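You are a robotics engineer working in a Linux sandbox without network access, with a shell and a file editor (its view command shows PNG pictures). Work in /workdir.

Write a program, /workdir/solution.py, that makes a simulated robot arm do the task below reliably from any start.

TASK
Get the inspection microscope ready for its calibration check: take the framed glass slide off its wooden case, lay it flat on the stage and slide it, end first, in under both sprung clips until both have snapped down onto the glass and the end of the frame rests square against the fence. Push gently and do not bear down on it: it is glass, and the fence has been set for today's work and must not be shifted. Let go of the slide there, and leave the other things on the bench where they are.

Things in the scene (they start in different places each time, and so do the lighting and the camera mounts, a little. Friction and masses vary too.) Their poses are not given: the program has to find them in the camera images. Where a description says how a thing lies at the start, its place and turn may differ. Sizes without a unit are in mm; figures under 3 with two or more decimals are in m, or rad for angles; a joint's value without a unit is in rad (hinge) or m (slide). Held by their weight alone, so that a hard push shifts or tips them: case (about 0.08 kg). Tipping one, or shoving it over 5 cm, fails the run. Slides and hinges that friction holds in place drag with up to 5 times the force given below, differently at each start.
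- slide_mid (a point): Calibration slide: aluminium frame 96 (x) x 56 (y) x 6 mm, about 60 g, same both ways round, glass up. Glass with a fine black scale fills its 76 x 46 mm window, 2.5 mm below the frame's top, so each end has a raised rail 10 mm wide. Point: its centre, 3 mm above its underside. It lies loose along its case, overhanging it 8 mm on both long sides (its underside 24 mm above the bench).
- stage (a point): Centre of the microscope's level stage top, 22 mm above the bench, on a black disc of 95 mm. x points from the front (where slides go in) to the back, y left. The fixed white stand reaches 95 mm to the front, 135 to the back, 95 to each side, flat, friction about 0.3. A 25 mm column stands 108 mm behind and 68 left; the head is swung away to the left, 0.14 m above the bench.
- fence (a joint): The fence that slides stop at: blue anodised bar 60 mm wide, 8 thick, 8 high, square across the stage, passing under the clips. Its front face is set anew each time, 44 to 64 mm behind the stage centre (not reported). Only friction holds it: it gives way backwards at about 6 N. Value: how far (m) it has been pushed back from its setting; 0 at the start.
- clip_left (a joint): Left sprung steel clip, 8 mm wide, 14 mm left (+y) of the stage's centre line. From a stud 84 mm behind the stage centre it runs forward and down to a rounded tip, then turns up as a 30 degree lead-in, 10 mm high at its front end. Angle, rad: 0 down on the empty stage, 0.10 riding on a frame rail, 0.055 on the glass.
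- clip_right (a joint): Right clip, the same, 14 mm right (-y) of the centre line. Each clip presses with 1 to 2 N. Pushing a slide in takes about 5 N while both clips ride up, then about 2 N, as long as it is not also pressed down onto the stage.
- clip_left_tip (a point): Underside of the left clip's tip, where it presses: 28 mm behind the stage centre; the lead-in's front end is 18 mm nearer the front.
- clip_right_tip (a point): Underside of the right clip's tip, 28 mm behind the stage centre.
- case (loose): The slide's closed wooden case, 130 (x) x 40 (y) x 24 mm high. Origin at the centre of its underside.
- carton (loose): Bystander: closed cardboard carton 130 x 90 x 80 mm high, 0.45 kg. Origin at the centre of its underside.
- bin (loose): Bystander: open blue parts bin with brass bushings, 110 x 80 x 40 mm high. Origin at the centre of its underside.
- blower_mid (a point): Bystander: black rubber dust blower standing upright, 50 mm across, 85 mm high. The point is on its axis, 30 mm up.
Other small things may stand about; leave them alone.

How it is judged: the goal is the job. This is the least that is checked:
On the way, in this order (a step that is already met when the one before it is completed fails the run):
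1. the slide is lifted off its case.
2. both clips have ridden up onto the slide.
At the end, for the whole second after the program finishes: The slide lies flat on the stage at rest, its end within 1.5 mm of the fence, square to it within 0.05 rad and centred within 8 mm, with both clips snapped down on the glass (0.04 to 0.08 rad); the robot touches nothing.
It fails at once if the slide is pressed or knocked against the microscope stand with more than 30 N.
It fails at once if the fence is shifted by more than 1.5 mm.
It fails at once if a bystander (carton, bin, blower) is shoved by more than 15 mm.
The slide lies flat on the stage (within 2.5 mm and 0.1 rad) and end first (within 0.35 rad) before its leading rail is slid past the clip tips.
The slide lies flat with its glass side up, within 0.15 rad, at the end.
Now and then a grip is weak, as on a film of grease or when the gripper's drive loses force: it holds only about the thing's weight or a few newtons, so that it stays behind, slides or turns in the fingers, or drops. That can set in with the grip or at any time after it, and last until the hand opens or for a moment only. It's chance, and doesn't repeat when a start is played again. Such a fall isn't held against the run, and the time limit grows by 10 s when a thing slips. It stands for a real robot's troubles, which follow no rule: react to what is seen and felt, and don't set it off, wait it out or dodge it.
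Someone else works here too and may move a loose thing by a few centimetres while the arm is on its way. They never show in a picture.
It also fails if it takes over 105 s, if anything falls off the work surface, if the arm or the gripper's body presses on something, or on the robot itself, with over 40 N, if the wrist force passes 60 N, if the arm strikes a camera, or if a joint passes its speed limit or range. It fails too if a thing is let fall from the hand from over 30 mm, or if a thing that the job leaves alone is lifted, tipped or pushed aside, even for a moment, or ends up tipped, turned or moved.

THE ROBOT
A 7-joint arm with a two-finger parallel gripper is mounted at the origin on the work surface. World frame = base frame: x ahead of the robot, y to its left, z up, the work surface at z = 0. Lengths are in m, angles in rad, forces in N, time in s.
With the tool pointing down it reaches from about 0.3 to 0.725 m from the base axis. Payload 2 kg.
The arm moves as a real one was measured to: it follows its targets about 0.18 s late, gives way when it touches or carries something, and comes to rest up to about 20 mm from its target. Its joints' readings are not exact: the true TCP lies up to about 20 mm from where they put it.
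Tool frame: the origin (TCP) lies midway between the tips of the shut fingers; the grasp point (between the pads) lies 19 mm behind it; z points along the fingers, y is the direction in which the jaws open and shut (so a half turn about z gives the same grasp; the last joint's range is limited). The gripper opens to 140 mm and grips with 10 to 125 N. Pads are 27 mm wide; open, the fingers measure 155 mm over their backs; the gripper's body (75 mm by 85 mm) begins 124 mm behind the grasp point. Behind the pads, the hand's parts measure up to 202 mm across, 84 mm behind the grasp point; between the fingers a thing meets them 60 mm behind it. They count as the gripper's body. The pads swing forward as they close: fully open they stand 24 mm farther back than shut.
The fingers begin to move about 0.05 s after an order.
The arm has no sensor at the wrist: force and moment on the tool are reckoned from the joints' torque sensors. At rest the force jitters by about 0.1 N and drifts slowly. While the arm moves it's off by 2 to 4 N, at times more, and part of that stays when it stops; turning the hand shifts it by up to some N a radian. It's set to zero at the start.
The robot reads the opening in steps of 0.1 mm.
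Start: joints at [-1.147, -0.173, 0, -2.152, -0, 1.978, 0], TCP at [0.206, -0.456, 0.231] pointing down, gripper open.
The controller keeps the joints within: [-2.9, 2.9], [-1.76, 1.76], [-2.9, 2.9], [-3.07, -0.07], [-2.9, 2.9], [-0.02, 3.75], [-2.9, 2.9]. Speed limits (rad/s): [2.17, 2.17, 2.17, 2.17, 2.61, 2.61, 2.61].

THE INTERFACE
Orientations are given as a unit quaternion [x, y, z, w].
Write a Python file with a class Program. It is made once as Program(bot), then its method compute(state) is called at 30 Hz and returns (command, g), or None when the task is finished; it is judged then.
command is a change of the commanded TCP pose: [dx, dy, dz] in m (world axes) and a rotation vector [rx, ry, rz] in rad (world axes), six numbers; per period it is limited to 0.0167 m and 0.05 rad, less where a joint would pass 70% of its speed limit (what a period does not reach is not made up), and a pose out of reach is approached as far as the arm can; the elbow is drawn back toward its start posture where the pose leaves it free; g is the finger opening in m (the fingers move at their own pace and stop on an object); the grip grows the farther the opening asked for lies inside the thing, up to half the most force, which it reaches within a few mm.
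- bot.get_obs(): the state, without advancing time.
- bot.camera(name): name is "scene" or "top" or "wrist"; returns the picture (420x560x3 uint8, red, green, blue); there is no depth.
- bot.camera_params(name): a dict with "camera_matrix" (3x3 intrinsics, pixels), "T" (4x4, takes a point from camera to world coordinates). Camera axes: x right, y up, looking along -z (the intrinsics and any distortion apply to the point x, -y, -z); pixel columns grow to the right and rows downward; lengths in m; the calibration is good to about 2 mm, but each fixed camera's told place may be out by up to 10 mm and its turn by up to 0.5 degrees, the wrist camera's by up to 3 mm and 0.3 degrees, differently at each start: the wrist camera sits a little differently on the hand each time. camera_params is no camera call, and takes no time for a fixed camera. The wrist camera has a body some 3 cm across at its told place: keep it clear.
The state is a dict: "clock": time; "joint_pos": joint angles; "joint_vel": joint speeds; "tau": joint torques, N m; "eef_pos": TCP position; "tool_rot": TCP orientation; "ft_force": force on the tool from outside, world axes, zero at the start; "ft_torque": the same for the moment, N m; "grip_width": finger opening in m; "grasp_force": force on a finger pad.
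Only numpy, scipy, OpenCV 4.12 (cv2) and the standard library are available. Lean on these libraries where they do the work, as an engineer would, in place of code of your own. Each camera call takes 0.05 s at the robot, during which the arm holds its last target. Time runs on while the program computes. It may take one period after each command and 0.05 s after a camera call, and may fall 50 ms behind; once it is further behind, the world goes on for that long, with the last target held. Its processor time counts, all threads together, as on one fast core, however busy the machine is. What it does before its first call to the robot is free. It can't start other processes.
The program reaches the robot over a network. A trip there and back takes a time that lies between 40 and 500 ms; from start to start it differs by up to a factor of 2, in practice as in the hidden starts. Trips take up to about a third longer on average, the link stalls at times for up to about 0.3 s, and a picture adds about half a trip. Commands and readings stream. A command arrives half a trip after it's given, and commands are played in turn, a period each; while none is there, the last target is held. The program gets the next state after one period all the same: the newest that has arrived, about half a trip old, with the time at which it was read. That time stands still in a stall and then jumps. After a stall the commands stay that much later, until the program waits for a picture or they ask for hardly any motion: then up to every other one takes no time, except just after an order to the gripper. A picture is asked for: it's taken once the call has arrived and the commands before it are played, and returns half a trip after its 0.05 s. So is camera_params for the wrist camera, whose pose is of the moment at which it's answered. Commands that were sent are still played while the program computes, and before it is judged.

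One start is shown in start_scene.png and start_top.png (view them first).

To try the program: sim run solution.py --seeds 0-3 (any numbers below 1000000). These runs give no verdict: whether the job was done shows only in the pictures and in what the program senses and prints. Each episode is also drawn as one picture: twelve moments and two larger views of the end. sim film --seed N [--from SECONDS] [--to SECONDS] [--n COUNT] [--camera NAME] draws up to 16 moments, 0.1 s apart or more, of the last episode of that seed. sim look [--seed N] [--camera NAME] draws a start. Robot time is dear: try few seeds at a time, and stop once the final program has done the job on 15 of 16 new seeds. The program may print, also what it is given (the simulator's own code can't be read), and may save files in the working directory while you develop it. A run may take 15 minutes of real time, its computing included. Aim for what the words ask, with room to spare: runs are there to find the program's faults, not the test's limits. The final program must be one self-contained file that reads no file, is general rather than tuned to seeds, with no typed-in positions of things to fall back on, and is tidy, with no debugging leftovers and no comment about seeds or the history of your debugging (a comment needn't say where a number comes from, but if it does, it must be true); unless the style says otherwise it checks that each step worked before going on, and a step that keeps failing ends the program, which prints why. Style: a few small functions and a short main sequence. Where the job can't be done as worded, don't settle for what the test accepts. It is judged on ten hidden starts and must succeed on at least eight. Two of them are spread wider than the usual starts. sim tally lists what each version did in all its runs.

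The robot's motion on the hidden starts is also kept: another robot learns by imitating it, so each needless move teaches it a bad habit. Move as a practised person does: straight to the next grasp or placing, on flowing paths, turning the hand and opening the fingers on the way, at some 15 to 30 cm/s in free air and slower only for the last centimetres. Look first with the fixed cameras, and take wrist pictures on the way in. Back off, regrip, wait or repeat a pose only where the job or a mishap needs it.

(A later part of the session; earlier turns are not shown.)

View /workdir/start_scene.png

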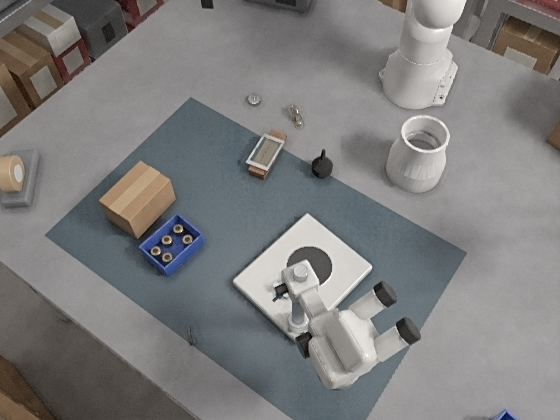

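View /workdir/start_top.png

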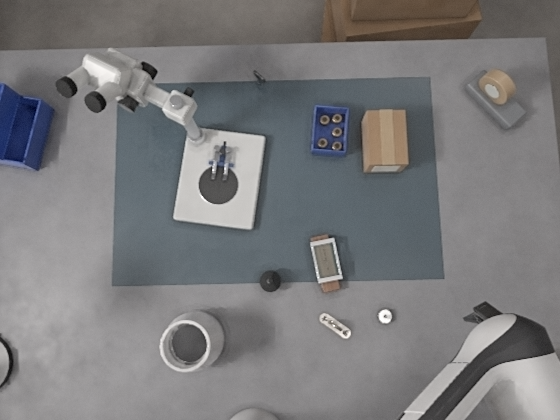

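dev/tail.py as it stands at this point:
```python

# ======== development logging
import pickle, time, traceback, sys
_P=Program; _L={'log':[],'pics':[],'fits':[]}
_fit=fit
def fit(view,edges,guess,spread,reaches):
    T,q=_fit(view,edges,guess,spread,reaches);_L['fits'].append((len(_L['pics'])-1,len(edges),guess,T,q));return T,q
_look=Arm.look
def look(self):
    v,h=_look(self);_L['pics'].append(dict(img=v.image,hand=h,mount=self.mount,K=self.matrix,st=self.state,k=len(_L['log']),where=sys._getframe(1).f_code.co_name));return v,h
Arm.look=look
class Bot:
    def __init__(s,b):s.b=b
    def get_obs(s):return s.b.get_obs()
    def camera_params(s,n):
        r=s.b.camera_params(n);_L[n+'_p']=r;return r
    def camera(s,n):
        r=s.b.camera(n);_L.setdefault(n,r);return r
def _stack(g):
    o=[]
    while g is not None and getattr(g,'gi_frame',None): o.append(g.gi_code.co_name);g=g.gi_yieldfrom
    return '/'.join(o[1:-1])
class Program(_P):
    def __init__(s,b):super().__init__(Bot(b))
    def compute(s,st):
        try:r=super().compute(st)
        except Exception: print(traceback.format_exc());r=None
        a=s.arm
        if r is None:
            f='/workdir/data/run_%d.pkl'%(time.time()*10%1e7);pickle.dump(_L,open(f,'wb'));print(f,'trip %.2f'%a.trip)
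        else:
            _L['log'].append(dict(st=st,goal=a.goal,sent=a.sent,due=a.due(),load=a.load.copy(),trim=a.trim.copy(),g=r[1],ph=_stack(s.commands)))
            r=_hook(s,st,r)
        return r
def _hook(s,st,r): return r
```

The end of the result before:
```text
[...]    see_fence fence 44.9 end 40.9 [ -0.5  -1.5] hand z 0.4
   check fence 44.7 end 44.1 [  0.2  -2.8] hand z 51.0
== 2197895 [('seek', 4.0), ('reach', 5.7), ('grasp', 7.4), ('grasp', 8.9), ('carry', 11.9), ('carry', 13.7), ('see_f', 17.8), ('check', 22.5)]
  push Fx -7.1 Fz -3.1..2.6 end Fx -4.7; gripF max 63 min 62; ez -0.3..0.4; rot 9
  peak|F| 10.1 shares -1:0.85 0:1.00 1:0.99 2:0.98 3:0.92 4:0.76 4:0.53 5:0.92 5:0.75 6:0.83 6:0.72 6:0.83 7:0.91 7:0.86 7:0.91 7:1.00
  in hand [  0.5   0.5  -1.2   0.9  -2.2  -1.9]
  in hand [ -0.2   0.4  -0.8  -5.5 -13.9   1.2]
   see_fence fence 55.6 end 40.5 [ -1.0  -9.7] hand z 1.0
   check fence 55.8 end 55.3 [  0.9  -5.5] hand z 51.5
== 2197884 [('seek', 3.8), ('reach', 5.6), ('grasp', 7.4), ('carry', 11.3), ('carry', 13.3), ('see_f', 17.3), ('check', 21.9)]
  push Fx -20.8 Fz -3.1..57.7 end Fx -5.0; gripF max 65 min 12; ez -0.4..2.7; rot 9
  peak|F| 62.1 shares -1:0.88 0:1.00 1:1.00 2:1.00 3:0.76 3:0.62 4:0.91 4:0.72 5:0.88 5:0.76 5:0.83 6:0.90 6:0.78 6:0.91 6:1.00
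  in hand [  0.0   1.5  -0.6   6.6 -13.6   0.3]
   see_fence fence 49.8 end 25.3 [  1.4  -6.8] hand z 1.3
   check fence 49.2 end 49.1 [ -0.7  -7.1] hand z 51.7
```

```bash
cd /workdir; sed -i "s/(time.time()\*10%1e7)/(time.time()*1000%1e9)/" dev/tail.py; python3 dev/show.py 2197884 2 14.3 21 | cut -c1-160; python3 dev/show.py 2197866 3 5.3 9 | cut -c1-160 | head -30;  python3 dev/show.py 2197884 >/dev/null
```

View /workdir/m1.png

```text
14.30 [450.7 270.9  30.3] e [ -0.6  -0.4  -0.8  -4.8  -2.0  -0.4] c [  1.3   4.4   0.9] F [ -1.6  -0.2   0.7] 55.2 12 lay/lower
14.38 [450.6 271.0  29.1] e [ -0.5  -0.3  -1.0  -4.7  -1.6  -0.4] c [  1.3   4.4   0.9] F [ -1.3  -0.8  -0.2] 55.2 12 lay/lower
14.43 [450.6 271.1  28.2] e [ -0.5  -0.3  -0.9  -4.6  -1.3  -0.4] c [  1.4   4.4   0.9] F [ -1.0  -0.7   0.0] 55.2 12 lay/lower
14.50 [450.5 271.2  27.3] e [ -0.5  -0.3  -0.9  -4.5  -1.0  -0.4] c [  1.4   4.4   0.9] F [ -1.3  -0.7   0.1] 55.2 12 lay/lower
14.57 [450.5 271.3  26.4] e [ -0.5  -0.3  -0.9  -4.3  -0.8  -0.4] c [  1.4   4.4   0.9] F [ -1.3  -1.2   0.6] 55.2 12 lay/lower
14.62 [450.6 271.3  26.1] e [ -0.3  -0.3  -0.5  -4.3  -0.9  -0.4] c [  1.2   4.2   1.3] F [ -1.9  -1.0   1.1] 55.2 12 lay/lower
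14.67 [450.6 271.3  26.1] e [ -0.3  -0.4   0.1  -4.2  -0.9  -0.4] c [  1.0   4.0   1.9] F [ -1.9  -1.1   1.2] 55.2 12 lay/lower
14.71 [450.6 271.3  26.1] e [ -0.2  -0.4   0.7  -4.2  -0.9  -0.3] c [  0.8   3.8   2.5] F [ -1.9  -1.3   1.3] 55.2 12 lay/hold
14.84 [450.6 271.3  26.0] e [ -0.2  -0.4   1.0  -4.0  -0.9  -0.3] c [  1.7   4.6   1.2] F [ -1.9  -1.4   1.2] 55.2 12 insert/push/step
14.91 [450.6 271.3  26.0] e [ -0.1  -0.5   1.3  -3.9  -0.9  -0.3] c [  1.5   4.4   1.5] F [ -1.7  -1.5   1.3] 55.2 12 insert/push/step
14.97 [450.6 271.3  26.0] e [ -0.1  -0.5   1.6  -3.8  -0.9  -0.3] c [  1.2   4.2   2.2] F [ -1.7  -1.5   1.1] 55.2 12 insert/push/step
15.03 [450.7 271.3  26.0] e [ -0.1  -0.5   1.7  -3.7  -0.9  -0.3] c [  0.0   3.4   2.6] F [ -1.8  -1.5   1.1] 55.2 12 insert/push/step
15.09 [450.7 271.3  25.9] e [ -0.1  -0.5   1.8  -3.6  -0.8  -0.3] c [  0.0   3.4   2.6] F [ -1.8  -1.5   1.3] 55.2 12 insert/push/step
15.16 [450.7 271.3  25.9] e [ -0.1  -0.5   1.8  -3.5  -0.8  -0.3] c [  0.0   3.4   2.6] F [ -1.7  -1.5   1.2] 55.2 12 insert/push/step
15.22 [450.7 271.3  25.9] e [ -0.0  -0.5   1.8  -3.5  -0.8  -0.3] c [  0.0   3.4   2.6] F [ -1.7  -1.5   1.1] 55.2 12 insert/push/step
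15.28 [450.7 271.3  25.9] e [ -0.1  -0.5   1.7  -3.4  -0.7  -0.3] c [  1.0   3.6   2.9] F [ -1.6  -1.5   1.2] 55.2 12 insert/push/step
15.35 [450.7 271.3  25.8] e [ -0.1  -0.5   1.7  -3.2  -0.5  -0.3] c [  5.0   4.1   4.0] F [ -1.4  -1.4   1.3] 55.2 12 insert/push/step
15.38 [450.7 271.3  25.8] e [ -0.2  -0.5  -0.2  -3.1  -0.4  -0.3] c [ 10.1   4.8   5.4] F [ -1.6  -1.4   1.2] 55.2 12 insert/push/step
15.44 [450.8 271.3  25.9] e [ -0.7  -0.5  -0.2  -2.9  -0.4  -0.3] c [ 13.3   5.2   6.3] F [ -1.7  -1.2  -0.3] 55.2 12 insert/push/step
15.57 [452.2 271.4  25.9] e [ -0.2  -0.3  -0.2  -2.5  -1.2  -0.4] c [ 14.5   5.4   6.6] F [ -2.4  -1.1   0.5] 55.2 12 insert/push/step
15.62 [453.4 271.6  25.9] e [ -0.2  -0.2  -0.2  -2.0  -1.9  -0.4] c [ 15.0   5.4   6.7] F [ -2.2  -1.5   0.2] 55.2 12 insert/push/step
15.69 [455.2 271.7  26.0] e [  0.0  -0.1  -0.2  -1.4  -2.8  -0.5] c [ 15.1   5.4   6.8] F [ -2.4  -1.5   0.2] 55.2 12 insert/push/step
15.78 [457.6 271.8  26.0] e [  0.8   0.0  -0.2  -0.5  -3.9  -0.6] c [ 15.2   5.4   6.8] F [ -2.3  -0.4  -0.2] 55.2 12 insert/push/step
15.82 [459.6 271.8  26.1] e [  0.9   0.1  -0.1  -0.0  -5.1  -0.5] c [ 15.3   5.4   6.8] F [ -3.1   0.2  -0.7] 55.2 12 insert/push/step
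15.89 [463.0 271.9  26.5] e [  2.4   0.1   0.3   1.1  -7.5  -0.7] c [ 15.3   5.3   6.8] F [ -3.7   1.3  -0.1] 55.2 12 insert/push/step
15.96 [466.1 272.3  28.5] e [  3.6   0.5   2.2   2.3  -8.2  -1.3] c [ 15.3   5.3   6.8] F [ -3.6   0.7  -1.5] 51.8 64 insert/push/step
16.04 [468.2 272.2  28.4] e [  3.9   0.4   2.1   2.6  -7.7  -1.1] c [ 15.4   5.2   6.8] F [ -4.1  -0.2  -2.2] 51.8 64 insert/push/step
16.10 [469.1 272.0  27.4] e [  3.0   0.2   1.1   2.1  -6.1  -1.1] c [ 15.4   5.2   6.8] F [ -7.0  -0.9   1.9] 51.8 64 insert/push/step
16.18 [470.7 272.3  27.5] e [  2.8   0.5   1.2   2.2  -6.1  -1.1] c [ 14.1   5.0   6.5] F [ -7.1   0.7   1.1] 51.8 64 insert/push/step
16.24 [471.6 272.4  27.6] e [  2.1   0.6   1.2   2.0  -5.3  -1.2] c [ 11.9   4.7   5.9] F [ -6.9   0.3   0.5] 51.8 64 insert/push/step
16.31 [472.1 272.5  27.5] e [  1.1   0.7   1.1   1.6  -4.1  -1.2] c [ 10.0   4.5   5.4] F [ -7.9   0.3   2.3] 51.8 65 insert/push/step
16.38 [472.1 272.4  27.6] e [ -0.1   0.6   1.2   1.1  -2.2  -1.1] c [  9.1   4.4   5.1] F [ -7.9   0.1   1.8] 51.8 64 insert/push/step
16.44 [472.2 272.4  27.6] e [ -1.1   0.6   1.2   0.8  -0.8  -1.1] c [  8.6   4.3   5.0] F [ -7.7   0.0   1.6] 51.8 64 insert/push/step
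16.49 [472.4 272.4  27.6] e [ -1.9   0.7   1.2   0.7   0.1  -1.0] c [  8.1   4.2   4.9] F [ -8.1   0.1   2.0] 51.8 64 insert/push/step
16.54 [472.5 272.5  27.7] e [ -2.5   0.7   1.2   0.5   0.9  -0.9] c [  7.8   4.2   4.8] F [ -8.3   0.3   1.6] 51.8 64 insert/push/step
16.64 [472.7 272.5  27.7] e [ -2.8   0.7   1.2   0.3   2.2  -0.8] c [  7.4   4.1   4.7] F [ -8.3   0.0   2.0] 51.8 64 insert/push/step
16.70 [472.7 272.5  27.7] e [ -3.3   0.7   1.2  -0.0   3.2  -0.8] c [  7.1   4.0   4.6] F [ -7.6   0.0   1.8] 51.8 64 insert/push/step
-- picture 5
16.77 [472.7 272.4  27.7] e [ -4.0   0.6   1.2  -0.3   4.1  -0.8] c [ 10.4   4.4   5.4] F [ -7.0   0.0   1.7] 51.8 64 insert/push/step
17.38 [472.6 272.4  27.7] e [ -4.1   0.6   1.2  -0.8   5.2  -0.7] c [ 13.7   4.7   6.3] F [ -6.2  -0.2   1.7] 51.8 64 insert/push/step
17.44 [472.6 272.4  27.7] e [ -4.1   0.6   1.2  -0.8   5.2  -0.7] c [ 14.9   4.8   6.6] F [ -6.2  -0.2   1.8] 51.8 64 insert/push/step
17.51 [472.6 272.4  27.7] e [ -4.1   0.6   1.2  -0.8   5.2  -0.7] c [ 15.3   4.8   6.7] F [ -6.2  -0.1   1.8] 51.8 64 insert/push/step
17.58 [472.6 272.4  27.7] e [ -4.1   0.6   1.2  -0.8   5.2  -0.7] c [ 15.4   4.8   6.7] F [ -6.2  -0.1   1.9] 51.8 64 insert/push/step
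17.64 [472.6 272.5  27.7] e [ -4.1   0.6   1.2  -0.8   5.2  -0.7] c [ 15.6   4.6   6.7] F [ -6.1  -0.1   1.8] 51.8 64 insert/push/step
17.72 [472.6 272.5  27.7] e [ -4.1   0.6   1.2  -0.8   5.2  -0.7] c [ 15.9   4.1   6.7] F [ -6.2  -0.2   1.7] 51.8 64 insert/push/step
17.78 [472.7 272.5  27.8] e [ -3.9   0.6   1.4  -0.7   5.1  -0.7] c [ 16.1   3.4   6.7] F [ -7.7   0.0   1.2] 51.8 64 insert/push/step
17.82 [472.9 272.5  28.0] e [ -3.7   0.6   1.5  -0.7   4.9  -0.5] c [ 16.1   2.7   6.6] F [ -6.7   0.5  -0.4] 51.8 64 insert/push/step
17.92 [474.4 272.3  28.1] e [ -2.2   0.4   0.4  -0.4   3.7  -0.3] c [ 13.8   2.4   6.0] F [ -5.0   1.6  -1.7] 51.8 64 insert/push/step
17.97 [476.3 272.1  28.2] e [ -0.6   0.2   0.4  -0.1   2.5  -0.6] c [ 10.2   2.0   5.0] F [ -4.1   0.9  -2.1] 51.8 64 insert/push/step
18.03 [479.1 271.5  28.0] e [  1.7  -0.4   0.2   0.2   1.0  -1.2] c [  8.9   1.8   4.7] F [ -4.1   0.3  -0.0] 51.8 64 insert/push/step
18.11 [482.2 271.2  27.9] e [  4.0  -0.7   0.1   0.6  -0.8  -1.7] c [  8.4   1.8   4.6] F [ -3.9   0.2  -0.5] 51.8 64 insert/push/step
18.18 [484.5 271.0  27.9] e [  5.3  -0.9   0.1   1.0  -2.2  -2.1] c [  8.3   1.8   4.5] F [ -3.1   0.3  -1.5] 51.8 64 insert/push/step
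18.24 [487.6 270.7  28.1] e [  7.2  -1.2   0.3   1.7  -4.5  -2.6] c [  8.2   1.8   4.5] F [ -4.5  -0.8  -2.5] 51.8 64 insert/push/step
18.31 [489.8 270.0  27.7] e [  8.1  -1.8  -0.2   1.5  -5.3  -2.8] c [  8.2   1.9   4.5] F [ -3.4  -0.0   0.3] 51.8 64 insert/push/step
18.38 [491.6 269.9  27.7] e [  8.6  -1.9  -0.1   1.9  -6.7  -2.8] c [  8.2   1.9   4.5] F [ -3.3  -0.3  -0.3] 51.8 64 insert/push/step
18.44 [492.1 269.9  27.6] e [  7.7  -1.9  -0.3   1.9  -6.9  -2.7] c [  8.2   2.1   4.5] F [ -4.0  -1.0   1.9] 51.8 64 insert/push/step
18.51 [492.4 270.0  27.6] e [  6.5  -1.8  -0.3   2.0  -7.0  -2.6] c [  8.0   2.4   4.5] F [ -4.3  -0.5   1.7] 51.8 64 insert/push/step
18.57 [492.4 270.0  27.6] e [  5.0  -1.8  -0.3   1.7  -6.3  -2.5] c [  7.7   3.0   4.6] F [ -4.3  -0.7   0.8] 51.8 64 insert/push/step
18.64 [492.7 270.0  27.7] e [  4.0  -1.7  -0.3   1.7  -5.9  -2.2] c [  7.4   3.6   4.6] F [ -4.4  -0.5   0.2] 51.8 64 insert/push/step
18.71 [493.4 270.1  27.7] e [  3.4  -1.6  -0.3   1.9  -5.7  -2.0] c [  7.1   4.2   4.6] F [ -4.2  -0.5   0.8] 51.8 64 insert/push/step
18.77 [494.3 270.2  27.7] e [  3.0  -1.5  -0.3   2.0  -5.5  -1.8] c [  7.1   4.2   4.6] F [ -3.7  -0.3   0.6] 51.8 64 insert/push/step
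18.85 [495.4 270.3  27.7] e [  3.0  -1.4  -0.3   2.0  -5.3  -1.7] c [  7.1   4.3   4.6] F [ -3.4  -0.1   0.5] 51.8 64 insert/push/step
18.92 [496.3 270.4  27.7] e [  3.0  -1.2  -0.4   2.0  -5.2  -1.5] c [  7.1   4.3   4.6] F [ -3.9  -0.6   0.5] 51.8 64 insert/push/step
18.98 [496.7 270.4  27.7] e [  2.5  -1.2  -0.4   1.5  -4.1  -1.1] c [  7.1   4.3   4.6] F [ -4.7  -1.3   1.1] 51.8 64 insert/push/step
19.04 [496.7 270.3  27.7] e [  1.7  -1.2  -0.3   0.6  -2.5  -0.6] c [  7.1   4.4   4.6] F [ -4.4  -1.7   0.0] 51.8 64 insert/push/step
19.12 [496.7 270.3  27.7] e [  1.1  -1.2  -0.4  -0.1  -1.3  -0.5] c [  7.1   4.4   4.6] F [ -4.5  -2.0   0.2] 51.8 64 insert/push/step
19.18 [496.7 270.4  27.8] e [  0.6  -1.2  -0.3  -0.5  -0.6  -0.5] c [  7.2   4.5   4.6] F [ -4.3  -2.2  -0.1] 51.8 64 insert/push/step
19.25 [496.7 270.3  27.8] e [  0.2  -1.2  -0.3  -0.8   0.0  -0.5] c [  7.6   4.5   4.7] F [ -4.3  -2.1   0.1] 51.8 64 insert/push/step
19.28 [496.7 270.3  27.8] e [ -0.1  -1.2  -0.3  -1.0   0.2  -0.5] c [  8.0   4.6   4.8] F [ -4.3  -2.0   0.0] 51.8 64 insert/push/step
19.35 [496.7 270.3  27.8] e [ -0.3  -1.2  -0.3  -1.2   0.7  -0.5] c [  8.4   4.7   4.9] F [ -4.3  -1.9   0.1] 51.8 64 insert/push/step
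19.44 [496.7 270.3  27.8] e [ -0.4  -1.2  -0.3  -1.5   1.1  -0.5] c [  8.9   4.8   5.0] F [ -4.4  -2.0  -0.0] 51.8 64 insert/push/step
19.51 [496.7 270.3  27.9] e [ -0.5  -1.2  -0.3  -1.7   1.3  -0.4] c [  9.3   4.8   5.2] F [ -4.3  -1.9  -0.0] 51.8 64 insert/push/step
19.56 [496.8 270.3  27.9] e [ -0.5  -1.2  -0.3  -1.8   1.4  -0.4] c [  9.8   4.9   5.3] F [ -4.4  -1.9  -0.0] 51.8 64 insert/push/step
19.64 [496.8 270.3  27.9] e [ -0.5  -1.2  -0.3  -2.0   1.5  -0.3] c [ 10.3   5.0   5.4] F [ -4.7  -1.9  -0.1] 51.8 64 insert/push/step
19.70 [496.8 270.3  27.9] e [ -0.5  -1.2  -0.2  -2.1   1.5  -0.3] c [ 10.7   5.1   5.5] F [ -4.7  -1.9  -0.1] 51.8 64 insert/push/step
19.72 [496.8 270.3  27.9] e [ -0.5  -1.2  -0.2  -2.1   1.5  -0.3] c [ 11.2   5.2   5.6] F [ -4.7  -1.9  -0.1] 51.8 64 insert/push/step
19.78 [496.8 270.3  27.9] e [ -0.5  -1.2  -0.2  -2.2   1.4  -0.2] c [ 11.6   5.2   5.7] F [ -4.9  -1.9  -0.2] 51.8 64 insert/push/step
19.92 [496.8 270.3  27.9] e [ -0.5  -1.2  -0.2  -2.4   1.3  -0.2] c [ 12.1   5.3   5.9] F [ -5.1  -1.8  -0.1] 51.8 64 insert/push/step
19.97 [496.8 270.3  27.9] e [ -0.5  -1.2  -0.2  -2.4   1.3  -0.1] c [ 12.6   5.4   6.0] F [ -5.2  -1.9  -0.1] 51.8 64 insert/push/step
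20.02 [496.8 270.3  27.9] e [ -0.5  -1.2  -0.2  -2.5   1.2  -0.1] c [ 10.5   5.3   5.5] F [ -5.3  -1.9  -0.1] 51.8 64 insert/push/step
20.12 [496.8 270.3  27.9] e [ -0.4  -1.2  -0.2  -2.5   1.2  -0.1] c [  8.4   5.1   4.9] F [ -5.4  -1.8  -0.1] 51.8 64 insert/push/step
20.15 [496.8 270.3  27.9] e [ -0.4  -1.2  -0.2  -2.6   1.2  -0.1] c [  1.0   4.8   3.7] F [ -5.5  -1.8  -0.1] 51.8 64 release/hold
20.22 [496.8 270.4  27.9] e [ -0.4  -1.2  -0.2  -2.6   1.1  -0.2] c [  1.8   5.3   3.6] F [ -5.6  -1.8  -0.1] 51.8 64 release/hold
20.31 [496.9 270.4  27.9] e [ -0.4  -1.2  -0.2  -2.6   1.1  -0.2] c [  2.6   5.8   3.4] F [ -5.7  -1.8  -0.2] 51.8 64 release/hold
20.38 [496.9 270.4  27.9] e [ -0.4  -1.2  -0.2  -2.6   1.1  -0.2] c [  3.4   6.3   3.3] F [ -5.8  -1.9  -0.2] 51.8 64 release/hold
20.44 [496.9 270.4  27.9] e [ -0.4  -1.2  -0.2  -2.6   1.0  -0.2] c [  4.2   6.8   3.1] F [ -6.0  -1.9  -0.2] 51.8 64 release/hold
20.51 [496.8 270.4  27.9] e [ -0.4  -1.2  -0.2  -2.7   1.1  -0.2] c [  1.3   5.1   5.3] F [ -5.5  -2.0  -0.0] 51.8 64 check/move
20.57 [496.8 270.4  27.9] e [ -0.5  -1.2  -0.2  -2.7   1.3  -0.3] c [ -1.1   3.8   7.3] F [ -4.8  -2.0   0.0] 51.8 64 check/move
20.64 [496.6 270.4  27.8] e [ -0.7  -1.2  -0.3  -2.9   1.7  -0.3] c [ -1.9   3.3   9.1] F [ -2.8  -2.0  -0.0] 51.8 64 check/move
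20.66 [496.6 270.4  27.8] e [ -0.7  -1.2  -0.3  -2.9   1.7  -0.3] c [ -2.2   3.1   9.7] F [ -2.8  -2.1  -0.1] 51.8 64 check/move
20.72 [496.5 270.3  27.7] e [ -0.8  -1.2  -0.5  -3.0   2.0  -0.2] c [ -2.2   3.2   9.7] F [ -2.0  -1.3  -1.0] 57.7 0 check/move
20.83 [497.2 271.5  27.7] e [ -0.1   0.0  -0.4  -1.9   1.4   0.6] c [ -2.2   3.1   9.7] F [ -1.4  -0.2  -0.4] 77.8 0 check/move
20.90 [497.8 272.4  28.1] e [  0.5   0.9   0.0  -0.9   0.5   0.9] c [ -2.3   3.0   9.7] F [ -1.3   0.0  -0.1] 78.0 0 check/move
20.93 [497.9 272.6  28.3] e [  0.7   1.1   0.2  -0.7   0.2   1.1] c [ -2.3   2.9   9.7] F [ -1.3  -0.0  -0.5] 78.0 0 check/move
20.99 [498.3 273.1  28.7] e [  1.0   1.6   0.5  -0.1  -0.5   1.3] c [ -2.4   2.8   9.7] F [ -1.5  -0.1  -0.1] 78.0 0 check/move
-1 82 [ -1.3   1.4  -4.3  -1.1   0.0  -1.2] 0.88 d [ -1.3   1.4  -4.3  -1.1   0.0  -1.2]
0 258 [523.3 -326.9  33.5 -19.9   0.6 -234.8] 1.00 d [  1.2  -0.7   3.5 -19.8  -2.0  27.0]
1 258 [522.8 -325.1  31.8 -31.3   4.2 -236.6] 1.00 d [ -0.9   1.7  -1.7 -11.7   2.2  -1.8]
2 258 [523.2 -323.5  32.1 -25.7 -10.2 -235.7] 1.00 d [ -0.0   1.7   0.3   7.2 -13.7   0.7]
3 175 [534.4 180.4  27.7  -0.4  -2.4 -174.3] 0.73 d [ 17.0   0.6   5.7  -0.2  -2.5 -12.7]
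3 275 [533.5 180.8  28.4  -8.2 -16.9 -174.8] 0.76 d [ -1.0   0.3   0.7  -6.5 -15.1  -0.5]
3 258 [471.0 185.5  84.8  -7.9  18.2 -164.1] 0.62 d [  0.2   0.1   0.5  -0.7  35.9  -2.4]
4 275 [532.6 181.9  27.2  -8.2 -16.1 -174.8] 0.91 d [ -1.0   0.9  -1.1  -0.1   0.8   0.0]
4 258 [488.7 187.2  35.4 -13.6 -20.5 -176.0] 0.72 d [ -0.2   0.1  -0.3   0.9  -2.0  -3.5]
5 275 [533.3 181.3  26.9  -8.4 -14.8 -175.2] 0.88 d [  0.8  -0.5  -0.3  -0.4   1.3  -0.4]
5 258 [511.1 186.6  29.6  -8.4 -14.8 -182.0] 0.76 d [ -2.2   0.2   0.0  -0.0  -0.0  -6.5]
5 28 [511.1 186.6  29.6  -8.4 -14.8 -182.0] 1.00 d [  0.0   0.0   0.0   0.0   0.0   0.0]
5 18 [582.3 172.6  27.7  -8.4 -14.8 -175.2] 0.83 d [  0.3   0.0   0.0   0.0   0.0   0.0]
6 258 [535.0 179.1  31.6 -14.6   4.7 -178.8] 0.90 d [ -1.3  -0.8   0.3  -5.2   4.1  -3.3]
6 275 [533.9 179.9  27.9  -7.4 -15.8 -172.4] 0.78 d [  0.9  -1.2   0.9   1.1  -0.9   2.8]
6 258 [535.2 179.0  30.9  -7.3 -15.8 -179.5] 0.91 d [  0.2   0.0   0.0  -0.0   0.0  -0.8]
6 28 [534.9 179.1  30.9  -7.3 -15.8 -179.5] 1.00 d [ -0.3   0.0  -0.0   0.0   0.0   0.0]
6 18 [582.4 171.5  28.7  -7.4 -15.8 -172.4] 1.00 d [  0.2  -0.0   0.0   0.0   0.0   0.0]
 5.32 [648.2  23.6  45.6] e [  0.7  -0.3   0.3  -1.3  -6.5   0.5] c [  4.5   2.9   2.2] F [  1.8  -0.1   1.1] 78.0 0 reach/lower
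 5.41 [648.4  23.4  45.6] e [  0.8  -0.2   0.4  -1.3  -6.7   0.6] c [  2.1   2.7   1.7] F [  1.9   0.1   0.8] 78.0 0 reach/lower
 5.52 [648.3  23.1  45.5] e [  0.8  -0.2   0.2  -1.3  -6.5   0.7] c [  2.1   2.2   1.7] F [  2.3  -0.3   0.5] 78.0 0 reach/lower
 5.61 [648.3  22.6  45.2] e [  0.7  -0.3  -0.0  -1.7  -6.2   0.6] c [  2.0   2.1   1.7] F [  2.6  -0.5   0.4] 78.0 0 reach/lower
 5.72 [648.0  22.3  44.6] e [  0.4  -0.5   0.1  -2.2  -4.5  -0.4] c [  2.0   2.7   1.7] F [  3.1  -0.6   0.8] 78.0 0 reach/lower
 5.82 [648.0  22.4  43.2] e [  0.5  -0.3   0.7  -2.1  -2.7  -0.9] c [  2.0   2.9   1.7] F [  3.0  -1.3   1.3] 78.0 0 reach/lower
 5.91 [648.1  22.4  40.8] e [  0.7  -0.2   1.2  -1.3  -1.8  -1.1] c [  2.0   2.9   1.7] F [  2.3  -0.4   1.2] 78.0 0 reach/lower
 5.99 [648.1  22.1  38.1] e [  0.8  -0.7   1.5  -1.2  -0.6  -1.5] c [  1.9   2.9   1.7] F [  2.1   0.4   1.7] 78.0 0 reach/lower
 6.09 [647.9  21.6  34.9] e [  0.7  -1.2   0.9  -1.7   0.5  -1.6] c [  1.2   2.8   2.7] F [  2.4   0.2   0.7] 78.0 0 reach/lower
 6.22 [647.6  21.9  31.9] e [  0.5  -1.1  -0.1  -2.3   1.3  -1.4] c [ -0.1   2.7   4.5] F [  1.8  -0.7   0.7] 78.0 0 grasp/hold
 6.32 [647.5  22.4  30.5] e [  0.4  -0.6  -0.1  -2.7   1.8  -1.1] c [ -1.8   2.5   6.8] F [  1.6  -0.5   0.2] 78.0 0 grasp/hold
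-- picture 2
 6.83 [647.5  22.8  29.7] e [  0.5  -0.2  -0.0  -3.3   1.7  -0.5] c [ -2.1   2.5   7.2] F [  1.8  -0.1   0.7] 62.0 0 grasp/lower
 6.91 [647.5  22.7  29.7] e [  0.5  -0.1  -0.0  -3.4   1.7  -0.5] c [ -1.7   2.6   6.7] F [  1.8  -0.1   0.6] 62.0 0 grasp/lower
 7.02 [647.5  22.4  29.7] e [  0.5  -0.1  -0.0  -3.4   1.6  -0.5] c [ -0.8   2.7   5.4] F [  1.7  -0.1   0.5] 62.0 0 grasp/lower
 7.12 [647.5  22.1  29.7] e [  0.5  -0.2  -0.0  -3.3   1.6  -0.5] c [ -0.2   2.8   4.4] F [  1.7  -0.2   0.5] 62.0 0 grasp/lower
 7.22 [647.5  22.0  29.7] e [  0.5  -0.1  -0.0  -2.8   1.7  -0.5] c [ -0.2   2.8   4.5] F [  1.8  -0.4   0.5] 62.0 0 grasp/lower
 7.32 [647.5  22.1  29.6] e [  0.5  -0.1  -0.0  -2.3   1.7  -0.4] c [ -1.1   2.7   5.6] F [  1.6  -0.7   0.4] 62.0 0 grasp/lower
 7.40 [647.4  22.3  29.5] e [  0.5  -0.1   0.1  -2.3   1.5  -0.5] c [ -2.2   2.5   7.2] F [  1.8  -0.8   0.2] 62.0 0 grasp/lower
 7.53 [647.1  22.6  29.3] e [  0.4  -0.1   0.1  -1.9   1.5  -0.4] c [ -2.2   2.5   7.2] F [  1.5  -0.6   0.2] 62.0 0 grasp/hold
 7.62 [647.0  22.8  29.1] e [  0.4  -0.1   0.1  -2.0   1.3  -0.5] c [ -2.3   2.5   7.2] F [  1.5  -0.8  -0.2] 62.0 0 grasp/hold
 7.72 [646.9  22.9  29.0] e [  0.4  -0.2   0.1  -2.0   1.2  -0.4] c [ -2.3   2.6   7.2] F [  1.5  -1.0  -0.2] 62.0 0 grasp/hold
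-- picture 3
 8.21 [646.9  23.0  28.8] e [  0.4  -0.1  -0.1  -1.7   0.8  -0.2] c [ -2.3   2.6   7.2] F [  1.1  -0.9   0.0] 62.0 0 grasp
 8.28 [646.9  23.0  28.7] e [  0.4  -0.1  -0.1  -1.8   0.8  -0.2] c [ -2.3   2.6   7.2] F [  1.1  -0.8  -0.1] 62.0 0 grasp
 8.40 [646.9  23.0  28.7] e [  0.4  -0.1  -0.1  -1.8   0.8  -0.2] c [ -2.3   2.6   7.2] F [  1.2  -0.8  -0.1] 62.0 0 grasp
 8.50 [646.9  23.0  28.7] e [  0.4  -0.1  -0.1  -1.8   0.8  -0.2] c [ -2.4   2.6   7.2] F [  1.2  -0.7  -0.1] 56.9 0 grasp/hold
 8.60 [647.1  22.8  29.1] e [  0.6  -0.1   0.3  -1.5   0.1  -0.3] c [ -3.1   2.5   7.5] F [  0.3  -0.5   2.1] 54.1 30 lay/carry/move
 8.70 [647.4  18.5  29.5] e [  0.8  -0.1   0.7  -1.5  -0.5  -0.2] c [ -3.6   2.1   8.5] F [  1.3  -0.6   0.2] 51.9 64 lay/carry/move
 8.80 [647.6   8.7  29.5] e [  0.8  -0.1   0.7  -1.4  -0.5  -0.2] c [ -6.8   2.1   9.0] F [  1.2  -0.8   1.0] 51.9 64 lay/carry/move
```

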